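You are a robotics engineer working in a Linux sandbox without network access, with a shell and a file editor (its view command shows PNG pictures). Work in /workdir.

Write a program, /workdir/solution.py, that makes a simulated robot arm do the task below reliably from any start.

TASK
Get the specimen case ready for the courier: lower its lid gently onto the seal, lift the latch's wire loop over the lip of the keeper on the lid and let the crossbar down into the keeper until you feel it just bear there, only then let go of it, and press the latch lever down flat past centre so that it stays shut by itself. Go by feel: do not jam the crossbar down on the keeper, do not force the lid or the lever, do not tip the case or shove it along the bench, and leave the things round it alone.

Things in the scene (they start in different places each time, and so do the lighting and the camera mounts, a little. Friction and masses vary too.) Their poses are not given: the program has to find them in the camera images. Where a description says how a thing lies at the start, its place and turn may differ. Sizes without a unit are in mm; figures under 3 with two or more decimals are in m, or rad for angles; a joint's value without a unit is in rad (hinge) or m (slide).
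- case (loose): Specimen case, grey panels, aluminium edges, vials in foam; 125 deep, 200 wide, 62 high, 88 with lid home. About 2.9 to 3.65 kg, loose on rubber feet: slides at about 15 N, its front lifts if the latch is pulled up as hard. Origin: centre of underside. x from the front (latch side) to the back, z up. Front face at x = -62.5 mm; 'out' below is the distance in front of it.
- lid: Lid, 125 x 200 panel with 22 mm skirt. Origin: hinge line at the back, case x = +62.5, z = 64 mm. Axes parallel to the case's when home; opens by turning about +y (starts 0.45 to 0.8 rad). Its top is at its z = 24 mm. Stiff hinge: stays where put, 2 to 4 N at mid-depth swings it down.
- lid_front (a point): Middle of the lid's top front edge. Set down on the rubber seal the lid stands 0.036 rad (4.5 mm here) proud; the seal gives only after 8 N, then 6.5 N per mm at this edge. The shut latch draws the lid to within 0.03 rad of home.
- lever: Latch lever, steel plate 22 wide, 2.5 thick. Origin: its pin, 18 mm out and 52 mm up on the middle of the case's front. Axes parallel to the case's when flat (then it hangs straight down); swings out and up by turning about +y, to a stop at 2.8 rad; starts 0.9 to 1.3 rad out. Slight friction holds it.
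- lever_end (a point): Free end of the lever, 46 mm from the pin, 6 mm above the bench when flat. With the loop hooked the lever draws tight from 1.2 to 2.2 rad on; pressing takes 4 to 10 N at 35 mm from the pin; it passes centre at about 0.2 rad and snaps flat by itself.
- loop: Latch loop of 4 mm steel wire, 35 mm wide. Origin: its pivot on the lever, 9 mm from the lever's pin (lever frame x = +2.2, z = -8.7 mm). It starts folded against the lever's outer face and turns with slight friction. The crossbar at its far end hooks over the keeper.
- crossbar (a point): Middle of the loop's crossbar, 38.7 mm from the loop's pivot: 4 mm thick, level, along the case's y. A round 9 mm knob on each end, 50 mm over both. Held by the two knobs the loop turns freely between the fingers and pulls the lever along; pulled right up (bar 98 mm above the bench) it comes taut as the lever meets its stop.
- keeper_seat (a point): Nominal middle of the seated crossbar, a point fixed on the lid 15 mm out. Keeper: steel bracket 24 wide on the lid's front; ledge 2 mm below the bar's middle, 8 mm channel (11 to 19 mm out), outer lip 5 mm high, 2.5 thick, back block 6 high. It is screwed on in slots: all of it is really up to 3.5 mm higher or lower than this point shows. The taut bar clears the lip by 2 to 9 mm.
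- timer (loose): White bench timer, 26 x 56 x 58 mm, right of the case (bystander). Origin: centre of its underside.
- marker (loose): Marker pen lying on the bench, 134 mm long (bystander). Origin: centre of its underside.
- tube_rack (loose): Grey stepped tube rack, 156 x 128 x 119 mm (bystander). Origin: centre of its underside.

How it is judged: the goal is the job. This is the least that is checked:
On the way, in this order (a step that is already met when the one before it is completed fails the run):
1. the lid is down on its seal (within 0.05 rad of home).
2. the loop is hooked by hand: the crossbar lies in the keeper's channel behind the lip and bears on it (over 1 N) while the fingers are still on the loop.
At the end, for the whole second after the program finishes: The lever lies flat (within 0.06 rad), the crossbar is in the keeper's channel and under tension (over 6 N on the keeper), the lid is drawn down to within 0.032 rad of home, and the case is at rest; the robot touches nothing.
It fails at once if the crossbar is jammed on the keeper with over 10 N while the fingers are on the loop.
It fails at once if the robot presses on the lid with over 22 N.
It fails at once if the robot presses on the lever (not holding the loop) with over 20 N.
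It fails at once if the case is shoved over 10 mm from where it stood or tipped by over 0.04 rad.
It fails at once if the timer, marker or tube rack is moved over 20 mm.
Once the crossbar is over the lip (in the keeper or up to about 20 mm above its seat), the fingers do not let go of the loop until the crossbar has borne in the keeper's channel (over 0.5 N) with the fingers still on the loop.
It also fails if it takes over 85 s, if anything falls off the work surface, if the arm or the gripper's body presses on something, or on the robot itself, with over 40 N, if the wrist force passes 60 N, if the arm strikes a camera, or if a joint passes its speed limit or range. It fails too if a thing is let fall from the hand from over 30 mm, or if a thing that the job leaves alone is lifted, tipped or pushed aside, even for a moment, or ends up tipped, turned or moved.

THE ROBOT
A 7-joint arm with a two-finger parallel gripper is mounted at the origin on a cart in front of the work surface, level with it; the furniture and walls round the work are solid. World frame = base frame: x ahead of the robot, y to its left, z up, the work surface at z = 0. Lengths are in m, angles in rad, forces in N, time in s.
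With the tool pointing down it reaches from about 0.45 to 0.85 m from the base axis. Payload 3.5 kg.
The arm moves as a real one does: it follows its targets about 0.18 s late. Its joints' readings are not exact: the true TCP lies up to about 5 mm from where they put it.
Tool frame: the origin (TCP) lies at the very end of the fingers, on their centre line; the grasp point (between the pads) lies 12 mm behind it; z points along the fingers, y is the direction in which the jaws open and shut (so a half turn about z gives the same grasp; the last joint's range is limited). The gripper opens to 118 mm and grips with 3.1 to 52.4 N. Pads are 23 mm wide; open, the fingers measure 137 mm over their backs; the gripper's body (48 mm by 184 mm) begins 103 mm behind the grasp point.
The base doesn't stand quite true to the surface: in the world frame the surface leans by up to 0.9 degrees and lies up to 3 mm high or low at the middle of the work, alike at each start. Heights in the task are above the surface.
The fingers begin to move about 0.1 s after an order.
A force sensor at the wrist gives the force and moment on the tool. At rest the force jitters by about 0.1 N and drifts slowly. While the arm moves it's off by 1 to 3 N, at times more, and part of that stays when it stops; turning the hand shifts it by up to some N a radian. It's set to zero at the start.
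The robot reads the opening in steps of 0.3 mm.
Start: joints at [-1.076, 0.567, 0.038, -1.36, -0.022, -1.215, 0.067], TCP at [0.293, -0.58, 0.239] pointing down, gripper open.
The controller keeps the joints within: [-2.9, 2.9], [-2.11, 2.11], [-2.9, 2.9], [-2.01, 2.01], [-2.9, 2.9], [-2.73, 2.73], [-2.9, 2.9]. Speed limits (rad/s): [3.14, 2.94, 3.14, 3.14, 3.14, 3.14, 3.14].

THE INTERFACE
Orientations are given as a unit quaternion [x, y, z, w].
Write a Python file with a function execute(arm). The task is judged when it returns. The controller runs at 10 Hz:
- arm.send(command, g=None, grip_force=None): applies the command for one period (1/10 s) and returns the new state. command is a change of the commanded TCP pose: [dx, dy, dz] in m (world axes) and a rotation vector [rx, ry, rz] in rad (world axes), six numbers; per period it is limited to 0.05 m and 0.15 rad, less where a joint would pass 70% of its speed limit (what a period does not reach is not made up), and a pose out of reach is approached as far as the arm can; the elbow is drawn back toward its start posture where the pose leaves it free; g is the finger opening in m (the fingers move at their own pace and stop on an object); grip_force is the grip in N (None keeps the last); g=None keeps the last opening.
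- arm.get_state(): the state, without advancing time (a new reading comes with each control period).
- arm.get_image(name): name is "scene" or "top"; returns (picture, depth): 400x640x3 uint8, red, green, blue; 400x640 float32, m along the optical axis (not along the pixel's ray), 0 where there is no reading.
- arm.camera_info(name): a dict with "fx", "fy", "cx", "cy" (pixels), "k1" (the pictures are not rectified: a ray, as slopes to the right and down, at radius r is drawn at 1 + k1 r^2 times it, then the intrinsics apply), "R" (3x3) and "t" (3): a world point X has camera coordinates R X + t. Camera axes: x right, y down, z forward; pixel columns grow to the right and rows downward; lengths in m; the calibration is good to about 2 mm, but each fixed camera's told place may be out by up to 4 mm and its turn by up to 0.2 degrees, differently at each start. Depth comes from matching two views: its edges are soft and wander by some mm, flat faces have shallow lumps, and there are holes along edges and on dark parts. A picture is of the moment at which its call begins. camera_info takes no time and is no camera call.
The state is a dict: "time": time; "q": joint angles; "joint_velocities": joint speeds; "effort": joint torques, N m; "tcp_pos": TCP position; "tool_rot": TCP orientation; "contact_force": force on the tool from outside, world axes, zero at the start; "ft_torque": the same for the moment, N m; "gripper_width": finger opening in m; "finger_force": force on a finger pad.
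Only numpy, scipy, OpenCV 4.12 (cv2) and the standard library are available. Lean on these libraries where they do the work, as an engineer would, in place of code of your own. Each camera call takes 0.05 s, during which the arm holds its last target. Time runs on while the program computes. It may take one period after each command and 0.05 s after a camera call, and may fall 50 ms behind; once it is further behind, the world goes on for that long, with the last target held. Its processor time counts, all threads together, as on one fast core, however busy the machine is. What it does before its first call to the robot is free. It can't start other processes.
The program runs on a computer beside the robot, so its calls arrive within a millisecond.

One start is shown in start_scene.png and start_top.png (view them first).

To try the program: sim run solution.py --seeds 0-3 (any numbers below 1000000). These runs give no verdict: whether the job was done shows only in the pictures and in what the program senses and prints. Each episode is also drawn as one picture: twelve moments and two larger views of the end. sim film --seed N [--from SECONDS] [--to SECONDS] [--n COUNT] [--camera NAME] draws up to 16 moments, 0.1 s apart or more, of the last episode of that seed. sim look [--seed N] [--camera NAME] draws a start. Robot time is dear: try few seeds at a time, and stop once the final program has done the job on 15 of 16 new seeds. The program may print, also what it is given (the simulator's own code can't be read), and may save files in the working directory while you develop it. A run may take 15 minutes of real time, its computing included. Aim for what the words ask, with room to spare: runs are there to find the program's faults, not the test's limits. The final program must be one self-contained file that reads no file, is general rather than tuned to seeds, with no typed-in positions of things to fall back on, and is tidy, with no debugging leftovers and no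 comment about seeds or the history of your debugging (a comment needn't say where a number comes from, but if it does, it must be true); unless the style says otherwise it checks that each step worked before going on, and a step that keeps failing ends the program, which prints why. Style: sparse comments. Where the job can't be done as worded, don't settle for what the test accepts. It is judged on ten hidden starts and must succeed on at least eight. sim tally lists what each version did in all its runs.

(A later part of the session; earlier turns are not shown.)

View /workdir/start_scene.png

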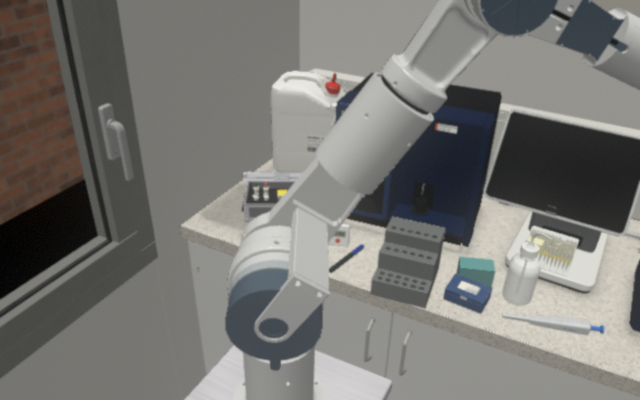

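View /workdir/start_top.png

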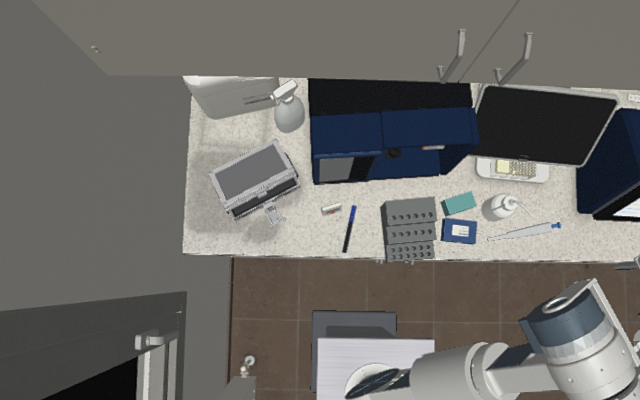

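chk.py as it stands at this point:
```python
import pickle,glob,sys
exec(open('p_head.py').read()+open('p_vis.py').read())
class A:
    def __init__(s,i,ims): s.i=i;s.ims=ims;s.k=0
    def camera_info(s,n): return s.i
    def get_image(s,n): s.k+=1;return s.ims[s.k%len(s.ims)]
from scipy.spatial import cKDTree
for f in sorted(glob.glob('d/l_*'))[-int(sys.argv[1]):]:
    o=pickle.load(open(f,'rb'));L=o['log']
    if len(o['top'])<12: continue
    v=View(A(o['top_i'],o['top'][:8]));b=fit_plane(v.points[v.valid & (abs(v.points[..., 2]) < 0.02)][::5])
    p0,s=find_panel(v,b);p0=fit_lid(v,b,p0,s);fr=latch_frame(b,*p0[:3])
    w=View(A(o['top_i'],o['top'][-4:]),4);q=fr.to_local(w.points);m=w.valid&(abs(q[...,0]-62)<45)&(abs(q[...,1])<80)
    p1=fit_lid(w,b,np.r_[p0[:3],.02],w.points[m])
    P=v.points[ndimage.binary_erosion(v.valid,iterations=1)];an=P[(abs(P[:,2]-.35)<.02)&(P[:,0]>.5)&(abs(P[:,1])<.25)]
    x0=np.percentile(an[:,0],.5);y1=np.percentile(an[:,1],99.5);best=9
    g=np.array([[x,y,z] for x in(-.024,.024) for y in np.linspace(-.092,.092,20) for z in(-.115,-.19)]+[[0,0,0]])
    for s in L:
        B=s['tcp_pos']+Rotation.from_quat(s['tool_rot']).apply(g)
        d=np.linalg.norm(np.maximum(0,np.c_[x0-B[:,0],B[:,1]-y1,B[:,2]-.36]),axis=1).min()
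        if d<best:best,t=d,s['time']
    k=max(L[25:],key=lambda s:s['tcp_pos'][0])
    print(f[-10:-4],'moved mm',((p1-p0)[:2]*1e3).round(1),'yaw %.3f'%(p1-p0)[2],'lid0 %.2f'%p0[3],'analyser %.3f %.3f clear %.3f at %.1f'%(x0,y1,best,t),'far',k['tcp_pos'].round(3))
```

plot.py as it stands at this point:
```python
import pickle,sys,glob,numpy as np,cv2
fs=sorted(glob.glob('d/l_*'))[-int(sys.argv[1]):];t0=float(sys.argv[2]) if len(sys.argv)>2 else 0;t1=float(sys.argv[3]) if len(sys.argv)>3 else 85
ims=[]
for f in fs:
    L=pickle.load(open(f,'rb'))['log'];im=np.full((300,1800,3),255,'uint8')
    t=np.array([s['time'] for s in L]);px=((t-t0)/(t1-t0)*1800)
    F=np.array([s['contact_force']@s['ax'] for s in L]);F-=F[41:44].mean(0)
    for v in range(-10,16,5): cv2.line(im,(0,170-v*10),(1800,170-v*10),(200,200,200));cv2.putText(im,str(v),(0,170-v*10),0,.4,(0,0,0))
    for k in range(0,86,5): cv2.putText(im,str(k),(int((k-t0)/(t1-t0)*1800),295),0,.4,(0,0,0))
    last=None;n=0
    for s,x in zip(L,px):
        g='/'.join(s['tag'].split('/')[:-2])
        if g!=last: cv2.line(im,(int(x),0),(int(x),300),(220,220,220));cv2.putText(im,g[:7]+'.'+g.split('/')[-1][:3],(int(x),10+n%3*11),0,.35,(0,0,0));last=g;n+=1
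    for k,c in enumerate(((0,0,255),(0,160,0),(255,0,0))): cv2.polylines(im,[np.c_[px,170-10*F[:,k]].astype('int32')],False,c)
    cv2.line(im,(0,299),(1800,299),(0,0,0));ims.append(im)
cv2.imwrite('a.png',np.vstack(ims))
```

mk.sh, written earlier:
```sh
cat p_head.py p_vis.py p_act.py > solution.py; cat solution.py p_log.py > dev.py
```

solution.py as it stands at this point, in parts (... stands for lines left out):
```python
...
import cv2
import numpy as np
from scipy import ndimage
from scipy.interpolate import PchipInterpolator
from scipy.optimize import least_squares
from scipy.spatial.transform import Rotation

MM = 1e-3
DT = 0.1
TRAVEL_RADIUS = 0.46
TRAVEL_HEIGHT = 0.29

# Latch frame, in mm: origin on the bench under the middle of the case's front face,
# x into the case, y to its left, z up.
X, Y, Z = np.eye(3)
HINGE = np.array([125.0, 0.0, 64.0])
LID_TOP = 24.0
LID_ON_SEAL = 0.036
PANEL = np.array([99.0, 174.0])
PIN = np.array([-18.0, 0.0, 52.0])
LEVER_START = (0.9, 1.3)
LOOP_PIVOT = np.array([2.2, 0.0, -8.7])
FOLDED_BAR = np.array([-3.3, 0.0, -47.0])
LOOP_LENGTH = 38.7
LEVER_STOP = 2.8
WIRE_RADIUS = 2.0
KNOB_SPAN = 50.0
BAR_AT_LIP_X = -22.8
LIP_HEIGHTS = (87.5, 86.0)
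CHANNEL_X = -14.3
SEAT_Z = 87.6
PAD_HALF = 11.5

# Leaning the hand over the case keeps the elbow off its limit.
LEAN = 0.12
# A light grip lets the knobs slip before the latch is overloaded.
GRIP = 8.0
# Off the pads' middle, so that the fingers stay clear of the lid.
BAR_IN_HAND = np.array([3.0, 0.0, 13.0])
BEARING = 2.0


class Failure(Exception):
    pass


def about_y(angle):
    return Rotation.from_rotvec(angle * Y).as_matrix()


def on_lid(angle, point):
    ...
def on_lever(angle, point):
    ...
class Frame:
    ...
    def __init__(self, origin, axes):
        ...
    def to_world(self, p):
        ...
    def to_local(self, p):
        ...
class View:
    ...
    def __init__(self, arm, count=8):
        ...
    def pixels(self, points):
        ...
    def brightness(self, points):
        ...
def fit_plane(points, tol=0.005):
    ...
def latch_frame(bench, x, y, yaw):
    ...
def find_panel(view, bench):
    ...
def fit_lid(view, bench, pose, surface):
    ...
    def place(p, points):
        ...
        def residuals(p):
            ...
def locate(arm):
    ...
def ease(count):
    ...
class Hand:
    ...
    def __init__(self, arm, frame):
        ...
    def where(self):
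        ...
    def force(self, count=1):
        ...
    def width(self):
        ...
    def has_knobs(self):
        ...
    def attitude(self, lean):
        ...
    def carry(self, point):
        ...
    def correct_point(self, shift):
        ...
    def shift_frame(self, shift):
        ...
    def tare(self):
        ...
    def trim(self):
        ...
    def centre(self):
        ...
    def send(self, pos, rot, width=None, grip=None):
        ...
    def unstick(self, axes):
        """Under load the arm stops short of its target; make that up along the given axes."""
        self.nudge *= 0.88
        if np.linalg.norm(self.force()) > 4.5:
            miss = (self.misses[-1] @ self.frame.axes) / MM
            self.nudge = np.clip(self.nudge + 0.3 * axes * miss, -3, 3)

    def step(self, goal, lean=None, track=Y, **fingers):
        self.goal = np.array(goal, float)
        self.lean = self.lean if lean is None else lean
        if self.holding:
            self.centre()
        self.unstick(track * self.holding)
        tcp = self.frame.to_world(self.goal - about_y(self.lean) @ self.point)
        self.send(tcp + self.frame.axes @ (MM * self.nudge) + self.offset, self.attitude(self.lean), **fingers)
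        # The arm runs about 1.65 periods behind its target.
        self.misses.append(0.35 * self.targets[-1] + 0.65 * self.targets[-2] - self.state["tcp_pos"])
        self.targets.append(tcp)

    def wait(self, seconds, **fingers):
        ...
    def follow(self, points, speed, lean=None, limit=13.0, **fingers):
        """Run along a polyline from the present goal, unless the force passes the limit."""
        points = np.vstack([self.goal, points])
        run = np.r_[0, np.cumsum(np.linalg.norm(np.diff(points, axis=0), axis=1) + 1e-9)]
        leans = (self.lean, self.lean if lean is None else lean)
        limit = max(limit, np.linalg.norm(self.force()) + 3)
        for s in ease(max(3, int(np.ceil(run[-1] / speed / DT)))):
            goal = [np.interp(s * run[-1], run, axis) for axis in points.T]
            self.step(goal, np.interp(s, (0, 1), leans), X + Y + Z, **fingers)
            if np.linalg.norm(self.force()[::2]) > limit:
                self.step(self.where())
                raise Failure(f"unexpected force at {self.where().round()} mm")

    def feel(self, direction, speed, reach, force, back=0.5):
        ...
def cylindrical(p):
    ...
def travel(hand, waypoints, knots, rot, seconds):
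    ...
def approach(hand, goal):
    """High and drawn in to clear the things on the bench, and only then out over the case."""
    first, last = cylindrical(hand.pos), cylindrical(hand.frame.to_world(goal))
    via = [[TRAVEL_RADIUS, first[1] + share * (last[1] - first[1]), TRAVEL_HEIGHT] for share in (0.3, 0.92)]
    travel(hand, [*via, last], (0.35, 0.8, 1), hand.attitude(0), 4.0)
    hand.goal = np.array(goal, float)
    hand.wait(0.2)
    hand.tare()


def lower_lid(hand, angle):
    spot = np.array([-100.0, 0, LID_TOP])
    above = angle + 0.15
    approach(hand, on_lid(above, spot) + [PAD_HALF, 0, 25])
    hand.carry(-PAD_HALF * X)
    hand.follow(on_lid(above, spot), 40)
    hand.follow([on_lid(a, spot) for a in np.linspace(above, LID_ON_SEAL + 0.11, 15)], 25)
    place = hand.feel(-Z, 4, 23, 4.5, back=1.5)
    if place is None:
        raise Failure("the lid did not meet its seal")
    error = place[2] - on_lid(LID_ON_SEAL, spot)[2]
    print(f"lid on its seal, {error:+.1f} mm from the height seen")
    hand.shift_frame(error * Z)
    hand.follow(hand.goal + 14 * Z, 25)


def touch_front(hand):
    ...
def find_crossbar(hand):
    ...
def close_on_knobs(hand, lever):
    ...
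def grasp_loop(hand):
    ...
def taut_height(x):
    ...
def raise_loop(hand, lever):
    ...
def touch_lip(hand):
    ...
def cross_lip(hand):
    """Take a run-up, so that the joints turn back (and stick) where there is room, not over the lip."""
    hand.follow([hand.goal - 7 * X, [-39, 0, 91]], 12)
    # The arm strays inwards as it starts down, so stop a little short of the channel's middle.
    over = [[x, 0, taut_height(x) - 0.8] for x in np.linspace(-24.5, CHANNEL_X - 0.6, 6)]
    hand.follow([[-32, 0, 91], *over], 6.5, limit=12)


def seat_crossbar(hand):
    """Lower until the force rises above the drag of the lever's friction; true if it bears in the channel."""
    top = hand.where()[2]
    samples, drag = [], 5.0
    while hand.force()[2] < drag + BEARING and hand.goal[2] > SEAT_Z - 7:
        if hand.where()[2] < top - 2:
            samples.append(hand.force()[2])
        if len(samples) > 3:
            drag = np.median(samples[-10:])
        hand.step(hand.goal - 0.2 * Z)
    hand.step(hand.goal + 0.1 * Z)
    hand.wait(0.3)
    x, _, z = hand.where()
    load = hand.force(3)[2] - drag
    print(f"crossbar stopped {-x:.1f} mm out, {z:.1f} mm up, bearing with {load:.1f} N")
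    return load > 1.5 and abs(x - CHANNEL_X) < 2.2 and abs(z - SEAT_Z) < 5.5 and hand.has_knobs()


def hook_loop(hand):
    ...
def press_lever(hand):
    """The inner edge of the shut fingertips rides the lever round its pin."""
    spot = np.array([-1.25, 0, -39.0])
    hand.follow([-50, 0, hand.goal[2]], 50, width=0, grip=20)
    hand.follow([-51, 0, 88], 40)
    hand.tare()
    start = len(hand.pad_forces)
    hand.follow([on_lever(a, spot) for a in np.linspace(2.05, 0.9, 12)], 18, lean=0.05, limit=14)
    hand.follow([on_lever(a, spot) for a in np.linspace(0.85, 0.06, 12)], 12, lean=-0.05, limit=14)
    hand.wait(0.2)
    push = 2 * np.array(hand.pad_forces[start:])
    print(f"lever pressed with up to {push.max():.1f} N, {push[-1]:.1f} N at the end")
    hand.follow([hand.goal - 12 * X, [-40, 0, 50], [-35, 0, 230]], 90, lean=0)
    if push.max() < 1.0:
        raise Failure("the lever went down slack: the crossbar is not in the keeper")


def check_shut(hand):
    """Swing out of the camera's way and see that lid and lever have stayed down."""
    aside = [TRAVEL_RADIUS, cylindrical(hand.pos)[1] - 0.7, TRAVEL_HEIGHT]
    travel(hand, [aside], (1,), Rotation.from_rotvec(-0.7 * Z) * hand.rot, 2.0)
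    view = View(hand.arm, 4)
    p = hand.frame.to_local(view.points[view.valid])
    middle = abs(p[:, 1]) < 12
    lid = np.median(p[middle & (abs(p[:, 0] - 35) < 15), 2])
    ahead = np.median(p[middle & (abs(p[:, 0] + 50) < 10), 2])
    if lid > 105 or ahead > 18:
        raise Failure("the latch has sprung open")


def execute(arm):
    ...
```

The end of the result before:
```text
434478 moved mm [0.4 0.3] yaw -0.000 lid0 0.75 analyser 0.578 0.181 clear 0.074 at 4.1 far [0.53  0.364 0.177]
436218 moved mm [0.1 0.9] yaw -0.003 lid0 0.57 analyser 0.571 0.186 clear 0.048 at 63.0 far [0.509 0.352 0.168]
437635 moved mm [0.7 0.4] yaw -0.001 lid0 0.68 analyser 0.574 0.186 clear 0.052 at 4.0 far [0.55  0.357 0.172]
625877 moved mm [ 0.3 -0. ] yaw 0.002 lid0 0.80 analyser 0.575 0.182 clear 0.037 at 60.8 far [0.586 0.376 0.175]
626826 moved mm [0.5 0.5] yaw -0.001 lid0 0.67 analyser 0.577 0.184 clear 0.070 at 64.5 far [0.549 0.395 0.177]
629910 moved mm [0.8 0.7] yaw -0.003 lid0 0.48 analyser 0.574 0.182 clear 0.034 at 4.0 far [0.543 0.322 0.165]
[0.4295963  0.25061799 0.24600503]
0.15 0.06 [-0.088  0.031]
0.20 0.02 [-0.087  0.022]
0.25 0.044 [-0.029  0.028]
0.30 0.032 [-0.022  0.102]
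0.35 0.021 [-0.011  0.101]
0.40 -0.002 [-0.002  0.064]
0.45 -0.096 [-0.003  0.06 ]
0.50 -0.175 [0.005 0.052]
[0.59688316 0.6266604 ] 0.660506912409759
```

```bash
cd /workdir; python3 - <<'E'
s=open('p_act.py').read()
def rep(a,b):
    global s
    assert a in s,a
    s=s.replace(a,b)
rep("        if np.linalg.norm(self.force()) > 4.5:","        if self.holding and np.linalg.norm(self.force()) > 4.5:")
rep("self.unstick(track * self.holding)","self.unstick(track)")
rep("(0.3, 0.92)]\n    travel(hand, [*via, last], (0.35, 0.8, 1), hand.attitude(0), 4.0)","(0.3, 0.96)]\n    travel(hand, [*via, last], (0.33, 0.78, 1), hand.attitude(0), 4.2)")
rep("above = angle + 0.15","above = angle + 0.12")
rep("[PAD_HALF, 0, 25]","[PAD_HALF, 0, 20]")
rep('''    aside = [TRAVEL_RADIUS, cylindrical(hand.pos)[1] - 0.7, TRAVEL_HEIGHT]
    travel(hand, [aside], (1,), Rotation.from_rotvec(-0.7 * Z) * hand.rot, 2.0)
''','''    aside = [[TRAVEL_RADIUS, cylindrical(hand.pos)[1] - turn, TRAVEL_HEIGHT] for turn in (0.08, 0.7)]
    travel(hand, aside, (0.35, 1), Rotation.from_rotvec(-0.7 * Z) * hand.rot, 2.5)
''')
rep("return load > 1.5 and","return load > 1.3 and")
rep("to within","to within") if "to within" in s else None
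rep('''    print(f"lever pressed with up to {push.max():.1f} N, {push[-1]:.1f} N at the end")
''','''    print(f"lever pressed with up to {push.max():.1f} N, {push[-1]:.1f} N at the end")
''')
open('p_act.py','w').write(s)
E
sed -i 's/^BEARING = .*/BEARING = 1.7/' p_head.py; sh mk.sh; sim run dev.py --seeds 1,7-9; python3 path.py 4; python3 chk.py 4; python3 plot.py 4 0 72
```

View /workdir/a.png

```text
seed 1: ran (66.81 s, 0.21 s of it while the program computed)
  peaks (forces smoothed over 0.04 s; joint_speed as a share of its limit): {'wrist_N': 10.74, 'joint_speed': 0.24}
  printed:
    lid on its seal, +1.6 mm from the height seen
    front felt, +0.1 mm from the place seen
    loop held, lever at 1.18 rad
    loop taut, crossbar -0.6 mm from where it was expected
    lip felt, -1.8 mm from where it was expected
    crossbar stopped 15.1 mm out, 86.2 mm up, bearing with 4.7 N
    lever pressed with up to 2.5 N, 0.0 N at the end
    The case is latched.
    d/l_1799215771828.pkl
seed 7: ran (65.91 s, 0.21 s of it while the program computed)
  peaks (forces smoothed over 0.04 s; joint_speed as a share of its limit): {'wrist_N': 10.18, 'joint_speed': 0.25}
  printed:
    lid on its seal, -3.1 mm from the height seen
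    front felt, +4.2 mm from the place seen
    loop held, lever at 1.23 rad
    loop taut, crossbar -0.4 mm from where it was expected
    lip felt, -0.9 mm from where it was expected
    crossbar stopped 14.8 mm out, 89.3 mm up, bearing with 4.1 N
    lever pressed with up to 4.0 N, 0.0 N at the end
    The case is latched.
    d/l_1799215775489.pkl
seed 8: ran (66.6 s, 0.2 s of it while the program computed)
  peaks (forces smoothed over 0.04 s; joint_speed as a share of its limit): {'wrist_N': 9.3, 'joint_speed': 0.24}
  printed:
    lid on its seal, +4.5 mm from the height seen
    front felt, +2.1 mm from the place seen
    loop held, lever at 1.15 rad
    loop taut, crossbar -0.1 mm from where it was expected
    lip felt, -0.9 mm from where it was expected
    crossbar stopped 14.9 mm out, 85.8 mm up, bearing with 3.9 N
    lever pressed with up to 2.4 N, 0.0 N at the end
    The case is latched.
    d/l_1799215782270.pkl
seed 9: ran (63.43 s, 0.23 s of it while the program computed)
  peaks (forces smoothed over 0.04 s; joint_speed as a share of its limit): {'wrist_N': 9.25, 'joint_speed': 0.24}
  printed:
    lid on its seal, +5.4 mm from the height seen
    front felt, -4.4 mm from the place seen
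    loop held, lever at 1.23 rad
    loop taut, crossbar -0.4 mm from where it was expected
    lip felt, -0.9 mm from where it was expected
    crossbar stopped 14.9 mm out, 89.6 mm up, bearing with 3.7 N
    lever pressed with up to 4.6 N, 0.0 N at the end
    The case is latched.
    d/l_1799215780000.pkl
seed 1 drawn, picture: /workdir/pics/film_26_1.png
seed 7 drawn, picture: /workdir/pics/film_26_7.png
seed 8 drawn, picture: /workdir/pics/film_26_8.png
seed 9 drawn, picture: /workdir/pics/film_26_9.png
4 run
771828 seat x -15.7 -13.6 cross z 97.4 97.8 side 9.1 q4 -1.994 q1 0.78 origin [0.447 0.299 0.005] yaw 0.73
775489 seat x -15.1 -13.5 cross z 97.2 97.4 side 9.8 q4 -1.876 q1 0.76 origin [0.475 0.347 0.009] yaw 0.46
780000 seat x -15.1 -13.4 cross z 97.0 97.4 side 3.3 q4 -1.905 q1 0.7 origin [0.487 0.328 0.   ] yaw 0.67
782270 seat x -15.1 -13.4 cross z 97.0 97.4 side 3.7 q4 -1.903 q1 0.73 origin [0.472 0.337 0.002] yaw 0.67
771828 moved mm [0.4 0.7] yaw -0.001 lid0 0.57 analyser 0.571 0.186 clear 0.067 at 12.1 far [0.507 0.344 0.161]
775489 moved mm [1.5 0.3] yaw 0.006 lid0 0.58 analyser 0.574 0.186 clear 0.072 at 4.2 far [0.546 0.374 0.166]
780000 moved mm [0.4 0.1] yaw -0.001 lid0 0.71 analyser 0.577 0.184 clear 0.071 at 17.7 far [0.558 0.376 0.165]
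782270 moved mm [-0.1  0.2] yaw -0.000 lid0 0.76 analyser 0.575 0.183 clear 0.083 at 4.1 far [0.548 0.387 0.169]
```

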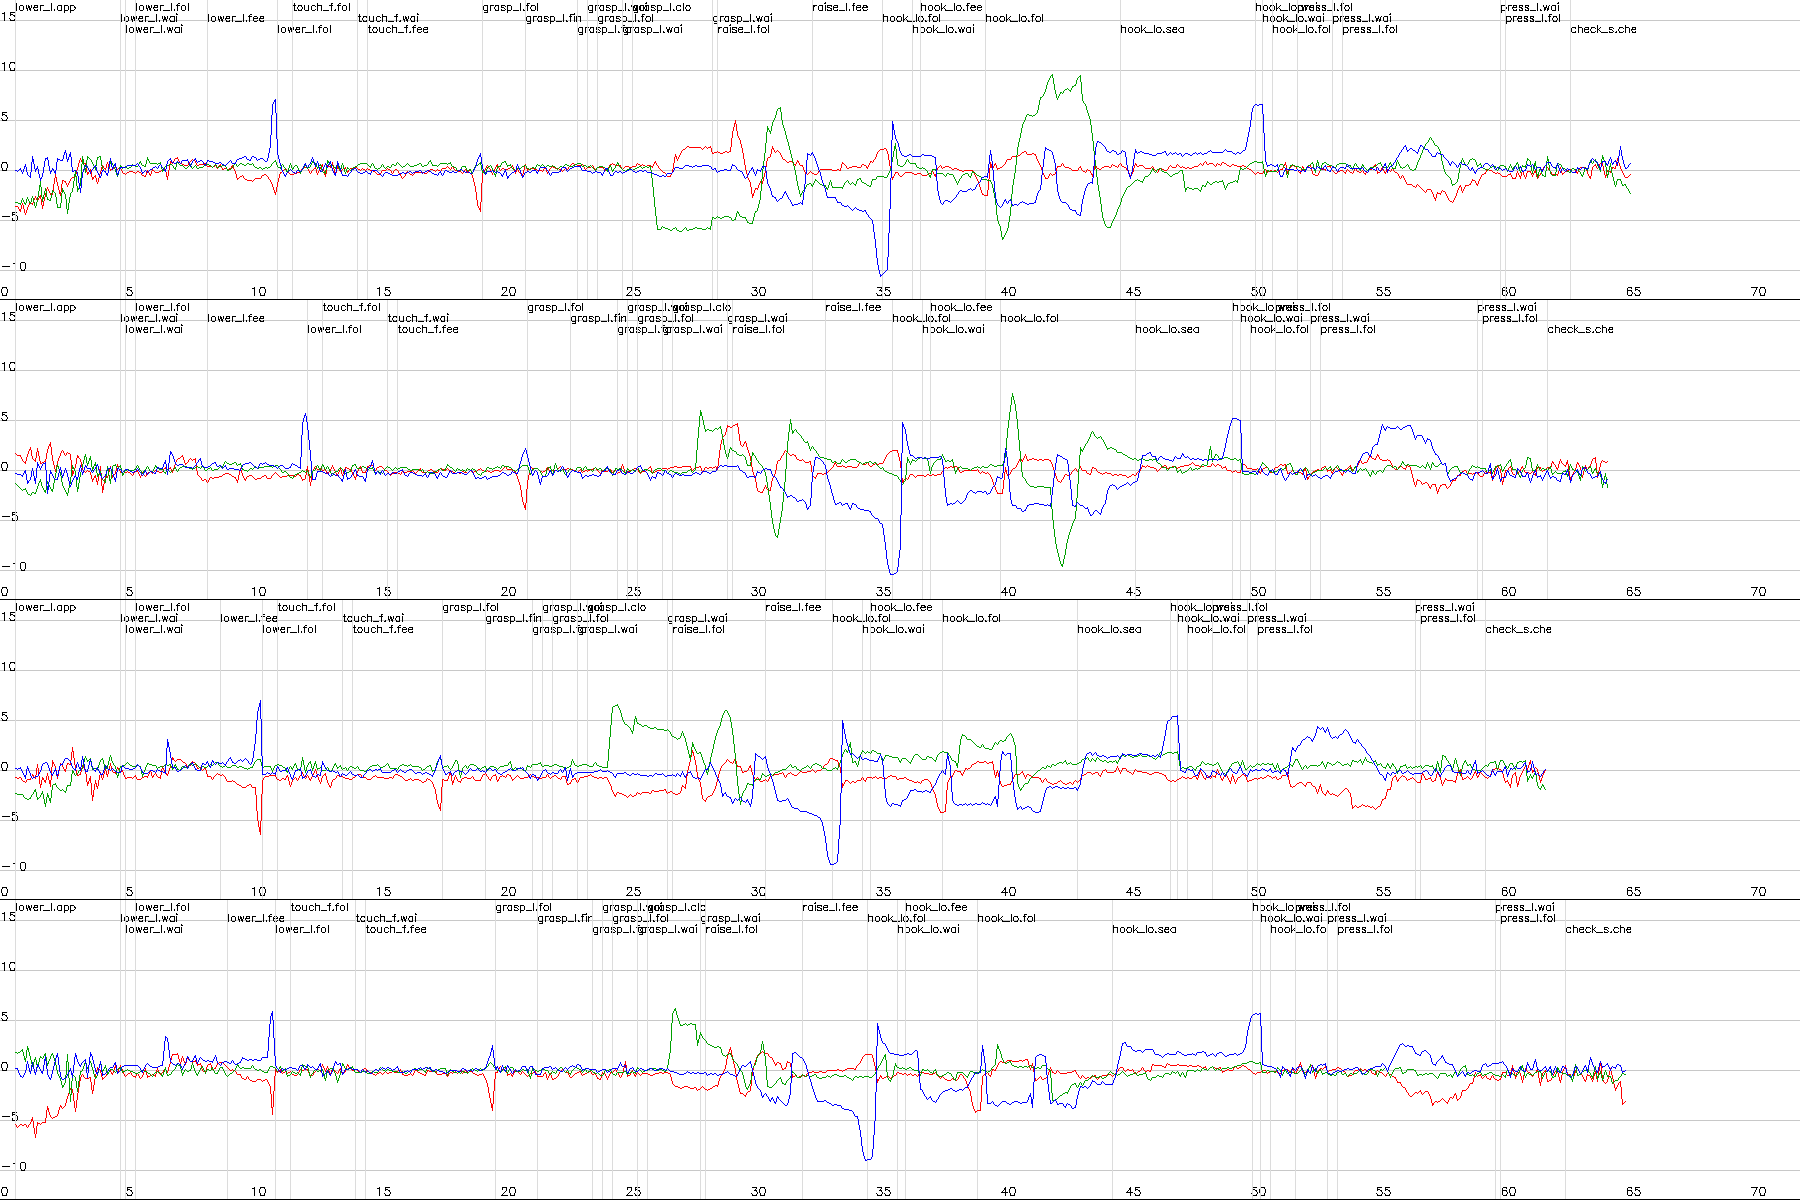

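```bash
cd /workdir; python3 - <<'E'
import pickle,numpy as np
np.set_printoptions(linewidth=200,suppress=True,precision=1)
for f,a,b in(('d/l_1799215771828.pkl',25.6,29),('d/l_1799215771828.pkl',39,45),('d/l_1799215775489.pkl',39.6,44)):
    A=pickle.load(open(f,'rb'))['log'];L=[s for s in A if a<s['time']<b];c=np.cumsum([s['cmd'][:3] for s in L],0)@L[0]['ax']*1e3;print()
    for s,k in list(zip(L,c))[::2]: print('%.1f'%s['time'],(s['q']-L[0]['q'])[[0,2,4,6]]*1e3,s['effort'][[0,2,4]],'cmd',k,'meas',(s['tcp_pos']-L[0]['tcp_pos'])@s['ax']*1e3,'F',(s['contact_force']-A[190]['contact_force'])@s['ax'],round(s['gripper_width']*1e3,1))
E
```

```text

25.6 [0. 0. 0. 0.] [ 8.4 -9.5  1.7] cmd [-0.  0.  0.] meas [0. 0. 0.] F [ 0.4 -0.2  0.1] 69.4
25.8 [ 0.2 -0.1  0.1 -0.1] [ 8.4 -9.5  1.6] cmd [-0.   0.1  0. ] meas [-0.  0. -0.] F [ 0.4 -0.1  0.1] 64.3
26.0 [ 0.3 -0.3  0.3 -0.1] [ 8.5 -9.5  1.6] cmd [-0.   0.1  0. ] meas [-0.   0.1 -0. ] F [ 0.5 -0.2 -0.1] 59.5
26.2 [ 0.3 -1.8  0.2 -0.1] [ 8.9 -6.4  1.7] cmd [-0.  0.  0.] meas [-0.2 -0.7  0.1] F [ 0.8 -4.6 -0.4] 54.4
26.4 [ 0.3 -2.3  0.1 -1.4] [ 2.6 -6.3  1.6] cmd [-0.  -1.8 -0. ] meas [-0.3 -1.   0.1] F [ 0.  -6.4 -0.5] 53.4
26.6 [ 0.3 -2.3  0.1 -3.4] [-1.4 -6.5  1.5] cmd [-0.  -2.6 -0. ] meas [-0.3 -1.   0.1] F [-0.4 -6.3 -0.5] 53.4
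26.8 [ 0.3 -2.3  0.1 -5.1] [-6.2 -6.8  1.3] cmd [-0.  -3.8 -0. ] meas [-0.3 -1.   0.1] F [-0.6 -6.6 -0.2] 53.4
27.0 [-0.6 -2.3  0.1 -7.2] [-6.7 -7.   1.2] cmd [-0.  -4.8  0. ] meas [-0.5 -1.4 -0.2] F [ 1.5 -6.2  0.4] 52.3
27.2 [-2.3 -2.3  0.1 -8.9] [-6.6 -7.2  1.1] cmd [-0.  -5.3  0. ] meas [-0.5 -2.3 -0.3] F [ 1.6 -6.6  0.3] 50.6
27.4 [-3.1 -2.2  0.1 -9.7] [-6.6 -7.4  1. ] cmd [-0.  -5.3  0. ] meas [-0.5 -2.6 -0.3] F [ 2.2 -6.3  0.5] 49.9
27.6 [-3.1 -2.2  0.1 -9.8] [-6.1 -7.5  1.1] cmd [-0.  -5.2  0. ] meas [-0.5 -2.6 -0.3] F [ 2.3 -6.5  0.5] 49.9
27.8 [-3.1 -2.2  0.1 -9.8] [-5.5 -7.6  1.1] cmd [-0.  -5.1  0. ] meas [-0.5 -2.6 -0.3] F [ 2.3 -6.2  0.5] 49.9
28.0 [-3.1 -2.2  0.1 -9.8] [-4.9 -7.7  1.2] cmd [-0. -5.  0.] meas [-0.5 -2.6 -0.3] F [ 2.2 -6.3  0.5] 49.9
28.2 [-3.1 -2.2  0.1 -9.8] [-4.4 -7.8  1.3] cmd [-0.  -4.9 -0. ] meas [-0.5 -2.6 -0.3] F [ 2.3 -6.4  0.6] 49.9
28.4 [-3.1 -2.2  0.1 -9.8] [-4.  -7.9  1.3] cmd [-0.  -4.8  0. ] meas [-0.5 -2.6 -0.3] F [ 2.3 -6.4  0.4] 49.9
28.6 [-3.1 -3.2  0.1 -9.8] [-3.7 -6.4  1.3] cmd [-0.  -4.8  0. ] meas [-0.5 -3.1 -0.3] F [ 1.7 -5.3  0.2] 48.9
28.8 [-3.1 -3.2  0.1 -9.8] [-3.2 -6.5  1.3] cmd [ 0.4 -4.7  0.7] meas [-0.6 -3.1 -0.3] F [ 1.6 -5.4  0.1] 48.9

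39.0 [0. 0. 0. 0.] [-9.3  4.4 -2.3] cmd [0.3 0.  0. ] meas [0. 0. 0.] F [-0.6 -0.8 -1.7] 48.9
39.2 [ 0.   0.2 -0.3  0.4] [-10.1   4.9  -2.2] cmd [0.9 0.  0. ] meas [ 0.1  0.  -0. ] F [-1.9 -1.2 -1.1] 48.9
39.4 [ 0.   0.3 -0.5  0.6] [-10.    4.2  -1.9] cmd [-2.1  0.   0. ] meas [ 0.1  0.  -0. ] F [-2.6 -1.4 -0.5] 48.9
39.6 [ 0.   0.3 -0.5  0.6] [-10.    2.8  -1.4] cmd [-4.  0.  0.] meas [-0.1  0.  -0.4] F [ 0.7 -1.5  2.1] 48.9
39.8 [-0.   0.3 -0.6 -0.2] [-9.2  0.1 -0.7] cmd [-7. -0.  0.] meas [-3.4  0.2 -0.8] F [ 0.6 -3.5 -2.6] 48.9
40.0 [-0.1  0.2 -0.7 -1.9] [-7.8 -3.7  0.2] cmd [-10.4  -0.2   0.9] meas [-6.7  0.4 -0.4] F [ 0.2 -6.2 -3.6] 48.9
40.2 [-0.1  0.1 -0.7 -3.6] [-7.7 -6.2  0.5] cmd [-13.8  -0.5   2.4] meas [-9.7  0.6  0.8] F [ 0.6 -7.  -2.8] 48.9
40.4 [-0.5 -0.5 -0.6 -5.5] [-6.7 -7.   0.8] cmd [-16.4  -0.7   3.5] meas [-12.8   0.5   2.2] F [ 1.  -4.8 -2.8] 48.9
40.6 [-0.4 -2.3  0.4 -7.3] [-4.4 -9.9  1.4] cmd [-17.3  -0.6   3.8] meas [-15.6   0.1   3.2] F [ 1.3 -0.5 -3.3] 48.9
40.8 [-0.3 -4.2  2.9 -7.7] [ -0.9 -11.3   0.8] cmd [-16.9  -0.4   3.8] meas [-16.6  -0.1   3.6] F [ 1.5  3.  -3.2] 48.9
41.0 [-0.3 -4.8  3.5 -7.7] [  3.1 -12.5   0.3] cmd [-15.9  -0.1   3.7] meas [-16.7  -0.3   3.6] F [ 1.8  4.7 -3.2] 48.9
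41.2 [-0.3 -4.9  3.5 -7.7] [  4.6 -11.9   0.2] cmd [-14.5   0.3   3.6] meas [-16.8  -0.3   3.6] F [ 1.5  5.  -3.2] 48.9
41.4 [-0.3 -4.9  3.5 -7.3] [  5.3 -10.6   0. ] cmd [-12.6   0.6   3.5] meas [-16.7  -0.3   3.7] F [ 1.6  5.  -3.1] 48.9
41.6 [-0.3 -4.9  3.5 -6.1] [ 5.4 -8.9 -0.2] cmd [-10.1   0.8   3.5] meas [-14.7  -0.4   4.4] F [ 0.4  6.8 -1.8] 48.9
41.8 [-0.3 -4.9  3.5 -4.3] [ 5.6 -7.2 -0.5] cmd [-8.6  1.1  2.8] meas [-12.4  -0.6   4.9] F [-0.9  7.4  2.4] 48.9
42.0 [-0.2 -4.8  3.6 -3.3] [ 6.1 -6.  -0.7] cmd [-7.2  1.4  2.4] meas [-11.   -0.7   4.4] F [-0.3  8.8  2. ] 48.9
42.2 [ 0.3 -4.9  3.5 -2. ] [ 4.8 -4.8 -0.9] cmd [-5.9  1.7  3.4] meas [-9.7 -0.6  4.3] F [-0.3  7.3  0.7] 48.9
42.4 [ 0.5 -4.8  3.5 -0.9] [ 4.9 -3.8 -1.1] cmd [-4.5  1.8  4.8] meas [-8.3 -0.6  5. ] F [ 0.4  7.2 -2.9] 48.9
42.6 [ 0.5 -4.8  3.5  0. ] [ 4.7 -2.7 -1.5] cmd [-3.   1.9  6.3] meas [-7.  -0.6  6.3] F [ 0.2  7.6 -3.1] 48.9
42.8 [ 0.5 -4.8  3.6  1. ] [ 4.3 -1.5 -1.8] cmd [-1.3  2.   7.7] meas [-5.7 -0.6  7.7] F [ 0.1  7.3 -3.8] 48.9
43.0 [ 0.5 -4.8  3.6  2. ] [ 3.7 -0.2 -2.2] cmd [0.3 2.  9. ] meas [-4.2 -0.6  9.1] F [-0.1  8.  -3.9] 48.9
43.2 [ 0.5 -4.8  3.6  3. ] [ 3.   1.3 -2.5] cmd [2.2 2.1 9.1] meas [-2.6 -0.7 10.4] F [ 0.4  9.  -4.4] 48.9
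43.4 [ 0.5 -4.   3.5  4.2] [ 2.2  1.2 -2.9] cmd [3.9 2.2 8.9] meas [-0.7 -0.4 10.6] F [-0.3  6.  -1.8] 48.9
43.6 [ 0.5 -3.4  3.5  5.1] [ 0.9  1.9 -3.2] cmd [5.5 2.1 8.6] meas [ 1.2 -0.3 10.5] F [-0.1  4.5 -1.2] 48.9
43.8 [ 0.4  0.3 -1.6  7.3] [ 0.6  3.7 -2.6] cmd [6.5 1.8 8.6] meas [ 4.7 -0.  10. ] F [0.5 0.  2.2] 48.9
44.0 [ 0.3  2.8 -4.8  8.1] [-2.   5.9 -1.5] cmd [7.2 1.3 8.6] meas [6.8 0.3 9.2] F [ 0.1 -3.4  2.8] 48.9
44.2 [ 0.2  4.1 -6.1  8.1] [-5.5  7.4 -0.8] cmd [7.3 0.9 8.8] meas [7.7 0.5 8.9] F [ 0.4 -6.   2.4] 48.9
44.4 [ 0.3  4.2 -6.4  8.1] [-7.8  7.5 -0.8] cmd [7.1 0.4 9. ] meas [7.7 0.5 8.9] F [ 0.2 -6.2  1.9] 48.9
44.6 [-0.5  4.8 -6.5  8.1] [-7.3  6.9 -0.9] cmd [ 7.2 -0.   9.1] meas [7.5 0.4 8.9] F [ 0.3 -5.1  2. ] 48.9
44.8 [-2.4  6.3 -6.5  8.1] [-7.5  6.1 -0.5] cmd [ 7.3 -0.1  9. ] meas [7.2 0.3 8.8] F [ 0.6 -3.9  1.7] 48.9

39.6 [0. 0. 0. 0.] [-9.4  4.3 -2.7] cmd [ 0.3 -0.   0. ] meas [0. 0. 0.] F [-0.3  0.4 -1.6] 48.9
39.8 [-0.4  0.4 -0.2  0.1] [-9.6  4.2 -2.8] cmd [0.9 0.  0. ] meas [ 0.2 -0.  -0. ] F [-1.7  0.1 -0.7] 48.9
40.0 [-0.5  0.5 -0.3  0.2] [-6.7  3.2 -2.6] cmd [-1.8  0.   0. ] meas [ 0.2 -0.  -0. ] F [-2.1  0.3 -0.1] 48.9
40.2 [-0.5  0.5 -0.3  0.3] [-2.9  1.4 -2.1] cmd [-3.7  0.   0. ] meas [-0.1 -0.1 -0.3] F [0.5 1.2 2.9] 48.9
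40.4 [-0.4  0.8 -0.   0.2] [ 4.  -1.6 -1.3] cmd [-6.7  0.   0. ] meas [-2.9 -0.5 -1. ] F [-0.2  6.  -2.1] 48.9
40.6 [ 0.6  0.7 -0.1  0.2] [ 5.3 -3.8 -0.6] cmd [-10.6   0.4   1.2] meas [-6.1 -0.6 -0.7] F [ 0.5  6.2 -2.8] 48.9
40.8 [ 3.   0.6 -0.2  1.1] [ 8.2 -8.7  1. ] cmd [-14.    0.6   2.9] meas [-10.1  -0.3   0.5] F [ 1.4  1.2 -3.1] 48.9
41.0 [ 6.8 -2.9  2.5  1.4] [ 8.8 -8.5  1.7] cmd [-16.1   0.4   3.7] meas [-13.6  -0.2   2.7] F [ 1.8 -1.1 -3.3] 48.9
41.2 [ 9.4 -5.5  4.5  1.4] [ 9.1 -8.2  1.9] cmd [-16.8   0.2   4. ] meas [-15.7  -0.1   3.7] F [ 1.3 -1.8 -2.7] 48.9
41.4 [10.1 -6.4  5.4  1.4] [ 9.3 -8.1  2. ] cmd [-16.5   0.    3.9] meas [-16.4  -0.1   4. ] F [ 1.3 -1.9 -2.6] 48.9
41.6 [10.1 -6.5  5.8  1.4] [ 8.7 -8.1  2. ] cmd [-15.9  -0.    3.8] meas [-16.4  -0.1   4. ] F [ 1.2 -1.8 -2.7] 48.9
41.8 [10.1 -6.5  5.8  0.7] [ 7.1 -7.8  2. ] cmd [-15.   -0.1   3.8] meas [-16.4  -0.1   4. ] F [ 1.2 -1.9 -2.8] 48.9
42.0 [10.1 -6.6  5.8  0.2] [ 4.  -7.1  1.8] cmd [-13.8  -0.1   3.7] meas [-16.4  -0.1   3.9] F [ 1.2 -1.9 -2.9] 48.9
42.2 [10.  -6.7  5.6  0.1] [-0.1 -6.   1.5] cmd [-12.1  -0.3   3.3] meas [-13.6   0.3   4.9] F [-0.3 -7.3  1.2] 48.9
42.4 [ 9.9 -6.8  5.5 -0.3] [-4.  -5.   1.2] cmd [-10.4  -0.7   2.7] meas [-12.4   0.5   4.4] F [-1.  -9.4  2.1] 48.9
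42.6 [ 9.3 -6.8  5.6 -1.3] [-4.9 -4.   0.8] cmd [-8.5 -1.1  2.6] meas [-10.7   0.6   3.8] F [-0.2 -8.4  1.8] 48.9
42.8 [ 8.1 -6.7  5.6 -2.1] [-6.1 -3.   0.4] cmd [-7.1 -1.4  3.9] meas [-8.7  0.4  4. ] F [-0.3 -6.2 -0.6] 48.9
43.0 [ 7.2 -6.6  5.7 -2.4] [-6.8 -2.1  0. ] cmd [-5.8 -1.5  5.3] meas [-7.3  0.3  4.8] F [ 0.3 -4.9 -2.9] 48.9
43.2 [ 5.2 -6.4  6.  -2.6] [-10.3   3.2  -1.9] cmd [-4.4 -1.3  6.7] meas [-5.4 -0.2  6.2] F [ 0.6  2.1 -2.8] 48.9
43.4 [ 2.7 -4.   4.8 -2.6] [-10.7   3.   -3.2] cmd [-3.1 -0.9  8.1] meas [-4.1 -0.2  7.1] F [ 0.1  2.4 -3.1] 48.9
43.6 [ 1.  -2.   2.5 -2.5] [-11.2   2.6  -3.4] cmd [-1.7 -0.7  9.4] meas [-2.7 -0.3  8.3] F [-0.2  3.3 -3.8] 48.9
43.8 [ 0.  -0.9  1.  -1.2] [-11.4   2.5  -3.5] cmd [-0.1 -0.3  9.9] meas [-1.2 -0.3  9.5] F [ 0.3  3.2 -3.3] 48.9
```

```bash
cd /workdir; cp p_act.py p_act_v1.py; python3 - <<'E'
s=open('p_act.py').read()
a=s.index("        self.nudge *= 0.88");b=s.index("    def step(self")
s=s[:a]+'''        if self.holding and np.linalg.norm(self.force()) > 4.5:
            miss = self.misses[-1] @ self.frame.axes / MM
            self.nudge = np.clip(0.9 * self.nudge + [0.3, 0.7, 0.3] * axes * miss, -3.5, 3.5)
        else:
            self.nudge *= 0.75

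'''+s[b:]
s=s.replace("hand.follow([hand.goal - 7 * X, [-39, 0, 91]], 12)","hand.follow([hand.goal - 6 * X, [-38, 0, 91]], 8)")
open('p_act.py','w').write(s)
E
sh mk.sh; sim run dev.py --seeds 1,7 | grep -v picture; python3 path.py 2; python3 chk.py 2; python3 plot.py 2 20 60
```

View /workdir/a.png

```text
seed 1: ran (66.3 s, 0.2 s of it while the program computed)
  peaks (forces smoothed over 0.04 s; joint_speed as a share of its limit): {'wrist_N': 10.24, 'joint_speed': 0.24}
  printed:
    lid on its seal, +1.6 mm from the height seen
    front felt, +0.1 mm from the place seen
    loop held, lever at 1.18 rad
    loop taut, crossbar -0.4 mm from where it was expected
    lip felt, -1.6 mm from where it was expected
    crossbar stopped 15.1 mm out, 85.8 mm up, bearing with 4.0 N
    lever pressed with up to 2.5 N, 0.0 N at the end
    The case is latched.
    d/l_1799215910926.pkl
seed 7: ran (67.01 s, 0.21 s of it while the program computed)
  peaks (forces smoothed over 0.04 s; joint_speed as a share of its limit): {'wrist_N': 9.86, 'joint_speed': 0.25}
  printed:
    lid on its seal, -3.1 mm from the height seen
    front felt, +4.2 mm from the place seen
    loop held, lever at 1.23 rad
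    loop taut, crossbar -0.4 mm from where it was expected
    lip felt, -1.2 mm from where it was expected
    crossbar stopped 14.9 mm out, 89.0 mm up, bearing with 4.2 N
    lever pressed with up to 4.0 N, 0.0 N at the end
    The case is latched.
    d/l_1799215912672.pkl
2 run
910926 seat x -15.3 -13.5 cross z 96.9 97.3 side 5.8 q4 -1.994 q1 0.78 origin [0.447 0.299 0.005] yaw 0.73
912672 seat x -15.3 -13.6 cross z 97.2 97.7 side 9.1 q4 -1.876 q1 0.76 origin [0.475 0.347 0.009] yaw 0.46
910926 moved mm [0.5 0.7] yaw -0.002 lid0 0.57 analyser 0.571 0.186 clear 0.067 at 12.1 far [0.507 0.344 0.161]
912672 moved mm [1.6 0.4] yaw 0.005 lid0 0.58 analyser 0.574 0.186 clear 0.072 at 4.2 far [0.546 0.374 0.166]
```

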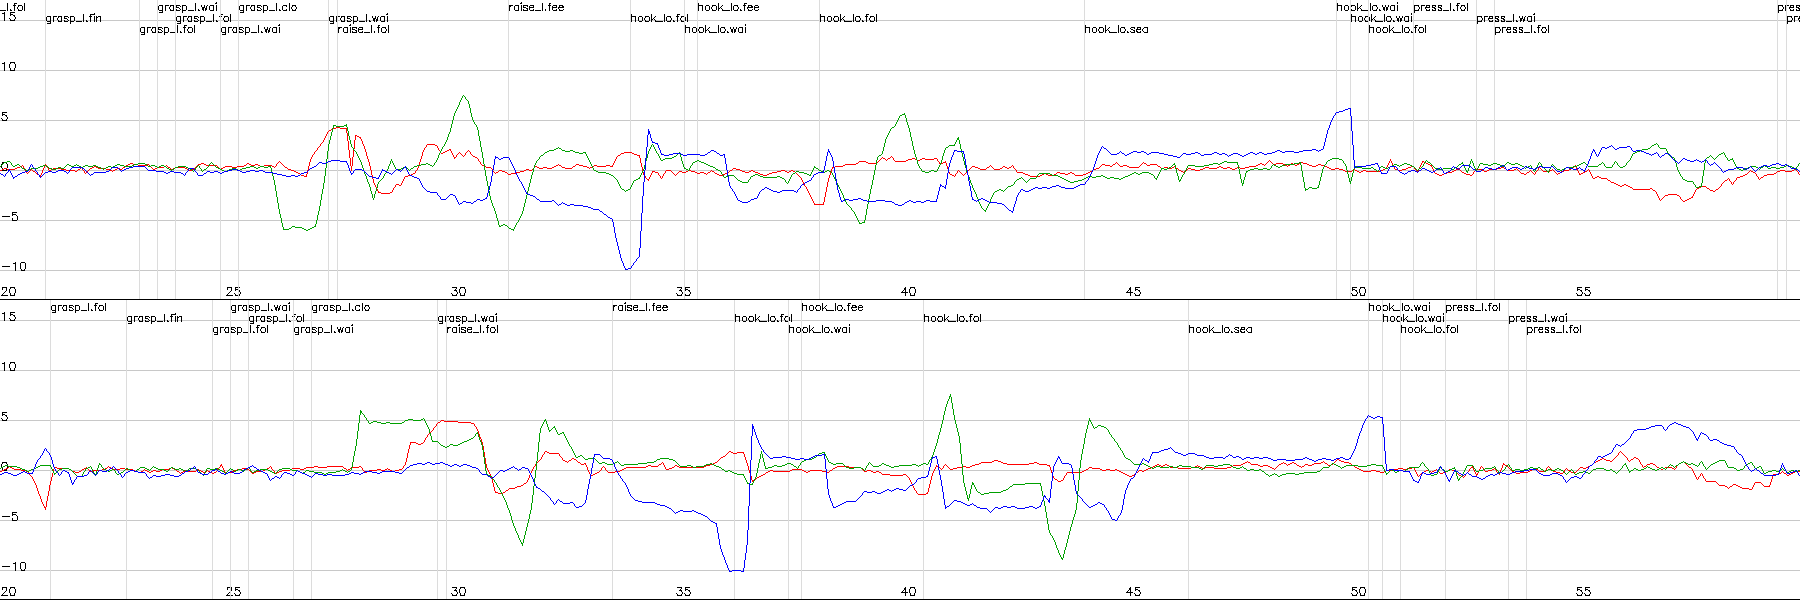

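```bash
cd /workdir; python3 - <<'E'
s=open('p_head.py').read()
a=s.index('MM = 1e-3');b=s.index('class Failure')
s=s[:a]+'''MM = 1e-3
DT = 0.1
TRAVEL_RADIUS = 0.46
TRAVEL_HEIGHT = 0.29

# Latch frame, in mm: origin on the bench under the middle of the case's front face,
# x into the case, y to its left, z up.
X, Y, Z = np.eye(3)
HINGE = np.array([125.0, 0.0, 64.0])
LID_TOP = 24.0
LID_ON_SEAL = 0.036
PANEL = np.array([99.0, 174.0])
PIN = np.array([-18.0, 0.0, 52.0])
LEVER_START = (0.9, 1.3)
LEVER_STOP = 2.8
LOOP_PIVOT = np.array([2.2, 0.0, -8.7])
FOLDED_BAR = np.array([-3.3, 0.0, -47.0])
LOOP_LENGTH = 38.7
WIRE_RADIUS = 2.0
KNOB_SPAN = 50.0
# Places of the crossbar's middle, with the lid on its seal.
BAR_AT_LIP_X = -22.8
LIP_HEIGHTS = (87.5, 86.0)
CHANNEL_X = -14.3
SEAT_Z = 87.6

PAD_HALF = 11.5
# Leaning the hand over the case keeps the elbow off its limit.
LEAN = 0.12
# Off the pads' middle, so that the fingers stay clear of the lid.
BAR_IN_HAND = np.array([3.0, 0.0, 13.0])
GRIP = 8.0
BEARING = 1.7


'''+s[b:]
open('p_head.py','w').write(s)
s=open('p_act.py').read()
s=s.replace('''    if push.max() < 1.0:
        raise Failure("the lever went down slack: the crossbar is not in the keeper")
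''','''    if push.max() < 0.9:
        raise Failure("the lever went down slack: the crossbar is not in the keeper")
    if push[-1] > 3:
        raise Failure("the lever did not snap flat")
''').replace("unless the force passes the limit.","unless the force in x and z passes the limit.")
open('p_act.py','w').write(s)
E
sh mk.sh; sed -n '175,300p' solution.py; sim run solution.py --seeds 100-107 | grep -v -e picture -e printed
```

```text
        raise Failure("the lid's outline does not fit")
    return pose


def locate(arm):
    view = View(arm)
    bench = fit_plane(view.points[view.valid & (abs(view.points[..., 2]) < 0.02)][::5])
    pose = fit_lid(view, bench, *find_panel(view, bench))
    return latch_frame(bench, *pose[:3]), pose[3]


def ease(count):
    s = np.arange(1, count + 1) / count
    return s * s * (3 - 2 * s)


class Hand:
    """Moves a point carried by the tool (self.point, in mm from the TCP) about in the latch frame."""

    def __init__(self, arm, frame):
        self.arm, self.frame = arm, frame
        self.state = arm.get_state()
        self.pos = self.state["tcp_pos"].copy()
        self.rot = Rotation.from_quat(self.state["tool_rot"])
        self.point = np.zeros(3)
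        self.lean = 0.0
        self.goal = self.where()
        self.offset = np.zeros(3)
        self.rest = np.zeros(3)
        self.nudge = np.zeros(3)
        self.targets = [self.pos] * 2
        self.misses, self.readings, self.pad_forces = [], [], []
        self.holding = False

    def where(self):
        return self.frame.to_local(self.state["tcp_pos"]) + about_y(self.lean) @ self.point

    def force(self, count=1):
        return np.mean(self.readings[-count:], 0) - self.rest

    def width(self):
        return self.state["gripper_width"] / MM

    def has_knobs(self):
        return abs(self.width() - KNOB_SPAN) < 3

    def attitude(self, lean):
        return Rotation.from_matrix(self.frame.axes @ about_y(lean) @ np.diag([1, -1, -1]))

    def carry(self, point):
        self.goal = self.goal + about_y(self.lean) @ (point - self.point)
        self.point = np.array(point, float)

    def correct_point(self, shift):
        self.carry(self.point + shift @ about_y(self.lean))

    def shift_frame(self, shift):
        self.frame = Frame(self.frame.to_world(shift), self.frame.axes)
        self.goal = self.goal - shift

    def tare(self):
        self.wait(0.4)
        self.rest = np.mean(self.readings[-3:], 0)

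    def trim(self):
        """Take out the standing difference between command and reading, as seen of late."""
        self.offset = np.median(self.misses[-80:], 0)

    def centre(self):
        """Move the frame sideways to where both fingers bear alike on the knobs."""
        side = self.force()[1]
        spare = max(self.width() - KNOB_SPAN, 0) / 2 if abs(side) > 1.5 else 0
        middle = self.where()[1] + np.sign(side) * spare + 0.1 * side
        self.frame = Frame(self.frame.to_world(0.4 * middle * Y), self.frame.axes)

    def send(self, pos, rot, width=None, grip=None):
        command = np.r_[pos - self.pos, (rot * self.rot.inv()).as_rotvec()]
        self.state = self.arm.send(command, g=None if width is None else width * MM, grip_force=grip)
        self.pad_forces.append(self.state["finger_force"])
        self.readings.append(self.state["contact_force"] @ self.frame.axes)
        self.pos, self.rot = pos, rot

    def unstick(self, axes):
        """Under load the arm stops short of its target; make that up along the given axes."""
        if self.holding and np.linalg.norm(self.force()) > 4.5:
            miss = self.misses[-1] @ self.frame.axes / MM
            self.nudge = np.clip(0.9 * self.nudge + [0.3, 0.7, 0.3] * axes * miss, -3.5, 3.5)
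        else:
            self.nudge *= 0.75

    def step(self, goal, lean=None, track=Y, **fingers):
        self.goal = np.array(goal, float)
        self.lean = self.lean if lean is None else lean
        if self.holding:
            self.centre()
        self.unstick(track)
        tcp = self.frame.to_world(self.goal - about_y(self.lean) @ self.point)
        self.send(tcp + self.frame.axes @ (MM * self.nudge) + self.offset, self.attitude(self.lean), **fingers)
        # The arm runs about 1.65 periods behind its target.
        self.misses.append(0.35 * self.targets[-1] + 0.65 * self.targets[-2] - self.state["tcp_pos"])
        self.targets.append(tcp)

    def wait(self, seconds, **fingers):
        for _ in range(round(seconds / DT)):
            self.step(self.goal, **fingers)

    def follow(self, points, speed, lean=None, limit=13.0, **fingers):
        """Run along a polyline from the present goal, unless the force in x and z passes the limit."""
        points = np.vstack([self.goal, points])
        run = np.r_[0, np.cumsum(np.linalg.norm(np.diff(points, axis=0), axis=1) + 1e-9)]
        leans = (self.lean, self.lean if lean is None else lean)
        limit = max(limit, np.linalg.norm(self.force()) + 3)
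        for s in ease(max(3, int(np.ceil(run[-1] / speed / DT)))):
            goal = [np.interp(s * run[-1], run, axis) for axis in points.T]
            self.step(goal, np.interp(s, (0, 1), leans), X + Y + Z, **fingers)
            if np.linalg.norm(self.force()[::2]) > limit:
                self.step(self.where())
                raise Failure(f"unexpected force at {self.where().round()} mm")

    def feel(self, direction, speed, reach, force, back=0.5):
        """Creep until the force against the motion is reached. Gives the place, or None."""
        for _ in range(int(reach / speed / DT)):
            self.step(self.goal + speed * DT * direction)
            if -self.force() @ direction > force:
                place = self.where()
                self.step(self.goal + ((place - self.goal) @ direction - back) * direction)
seed 100: ran (63.96 s, 0.06 s of it while the program computed)
  peaks (forces smoothed over 0.04 s; joint_speed as a share of its limit): {'wrist_N': 10.81, 'joint_speed': 0.25}
    lid on its seal, +7.6 mm from the height seen
    front felt, +2.6 mm from the place seen
    loop held, lever at 1.26 rad
    loop taut, crossbar -3.1 mm from where it was expected
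    lip felt, -2.9 mm from where it was expected
    crossbar stopped 15.0 mm out, 89.3 mm up, bearing with 4.6 N
    lever pressed with up to 4.5 N, 0.0 N at the end
    The case is latched.
seed 101: ran (65.88 s, 0.07 s of it while the program computed)
  peaks (forces smoothed over 0.04 s; joint_speed as a share of its limit): {'wrist_N': 9.15, 'joint_speed': 0.24}
    lid on its seal, -0.4 mm from the height seen
    front felt, +1.9 mm from the place seen
    loop held, lever at 1.23 rad
    loop taut, crossbar -0.4 mm from where it was expected
    lip felt, -1.0 mm from where it was expected
    crossbar stopped 14.9 mm out, 85.7 mm up, bearing with 4.2 N
    lever pressed with up to 2.3 N, 0.0 N at the end
    The case is latched.
seed 102: ran (62.37 s, 0.07 s of it while the program computed)
  peaks (forces smoothed over 0.04 s; joint_speed as a share of its limit): {'wrist_N': 9.76, 'joint_speed': 0.24}
    lid on its seal, +7.9 mm from the height seen
    front felt, -6.4 mm from the place seen
    loop held, lever at 1.21 rad
    loop taut, crossbar -0.7 mm from where it was expected
    lip felt, -0.7 mm from where it was expected
    crossbar stopped 14.8 mm out, 87.3 mm up, bearing with 4.6 N
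    lever pressed with up to 3.1 N, 0.0 N at the end
    The case is latched.
seed 103: ran (63.8 s)
  peaks (forces smoothed over 0.04 s; joint_speed as a share of its limit): {'wrist_N': 9.67, 'joint_speed': 0.24}
    lid on its seal, +6.5 mm from the height seen
    front felt, -5.2 mm from the place seen
    loop held, lever at 1.09 rad
    loop taut, crossbar -2.1 mm from where it was expected
    lip felt, -2.3 mm from where it was expected
    crossbar stopped 14.9 mm out, 87.6 mm up, bearing with 3.8 N
    lever pressed with up to 3.4 N, 0.0 N at the end
    The case is latched.
seed 104: ran (62.8 s)
  peaks (forces smoothed over 0.04 s; joint_speed as a share of its limit): {'wrist_N': 9.34, 'joint_speed': 0.24}
    lid on its seal, +8.6 mm from the height seen
    front felt, +4.0 mm from the place seen
    loop held, lever at 1.31 rad
    loop taut, crossbar -0.2 mm from where it was expected
    lip felt, -0.7 mm from where it was expected
    crossbar stopped 14.9 mm out, 86.1 mm up, bearing with 4.5 N
    lever pressed with up to 2.5 N, 0.0 N at the end
    The case is latched.
seed 105: ran (64.5 s)
  peaks (forces smoothed over 0.04 s; joint_speed as a share of its limit): {'wrist_N': 9.86, 'joint_speed': 0.24}
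    lid on its seal, +7.6 mm from the height seen
    front felt, -5.9 mm from the place seen
    loop held, lever at 1.09 rad
    loop taut, crossbar -0.9 mm from where it was expected
    lip felt, -1.1 mm from where it was expected
    crossbar stopped 14.9 mm out, 86.8 mm up, bearing with 4.2 N
    lever pressed with up to 3.0 N, 0.0 N at the end
    The case is latched.
seed 106: ran (67.0 s)
  peaks (forces smoothed over 0.04 s; joint_speed as a share of its limit): {'wrist_N': 9.5, 'joint_speed': 0.24}
    lid on its seal, +5.6 mm from the height seen
    front felt, +3.0 mm from the place seen
    loop held, lever at 1.06 rad
    loop taut, crossbar -0.7 mm from where it was expected
    lip felt, -1.0 mm from where it was expected
    crossbar stopped 14.9 mm out, 84.4 mm up, bearing with 3.8 N
    lever pressed with up to 1.8 N, 0.0 N at the end
    The case is latched.
seed 107: ran (66.8 s)
  peaks (forces smoothed over 0.04 s; joint_speed as a share of its limit): {'wrist_N': 9.68, 'joint_speed': 0.24}
    lid on its seal, -1.2 mm from the height seen
    front felt, +6.5 mm from the place seen
    loop held, lever at 1.04 rad
    loop taut, crossbar -0.4 mm from where it was expected
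    lip felt, -1.0 mm from where it was expected
    crossbar stopped 14.9 mm out, 90.0 mm up, bearing with 4.0 N
    lever pressed with up to 4.9 N, 0.0 N at the end
    The case is latched.
8 run
```

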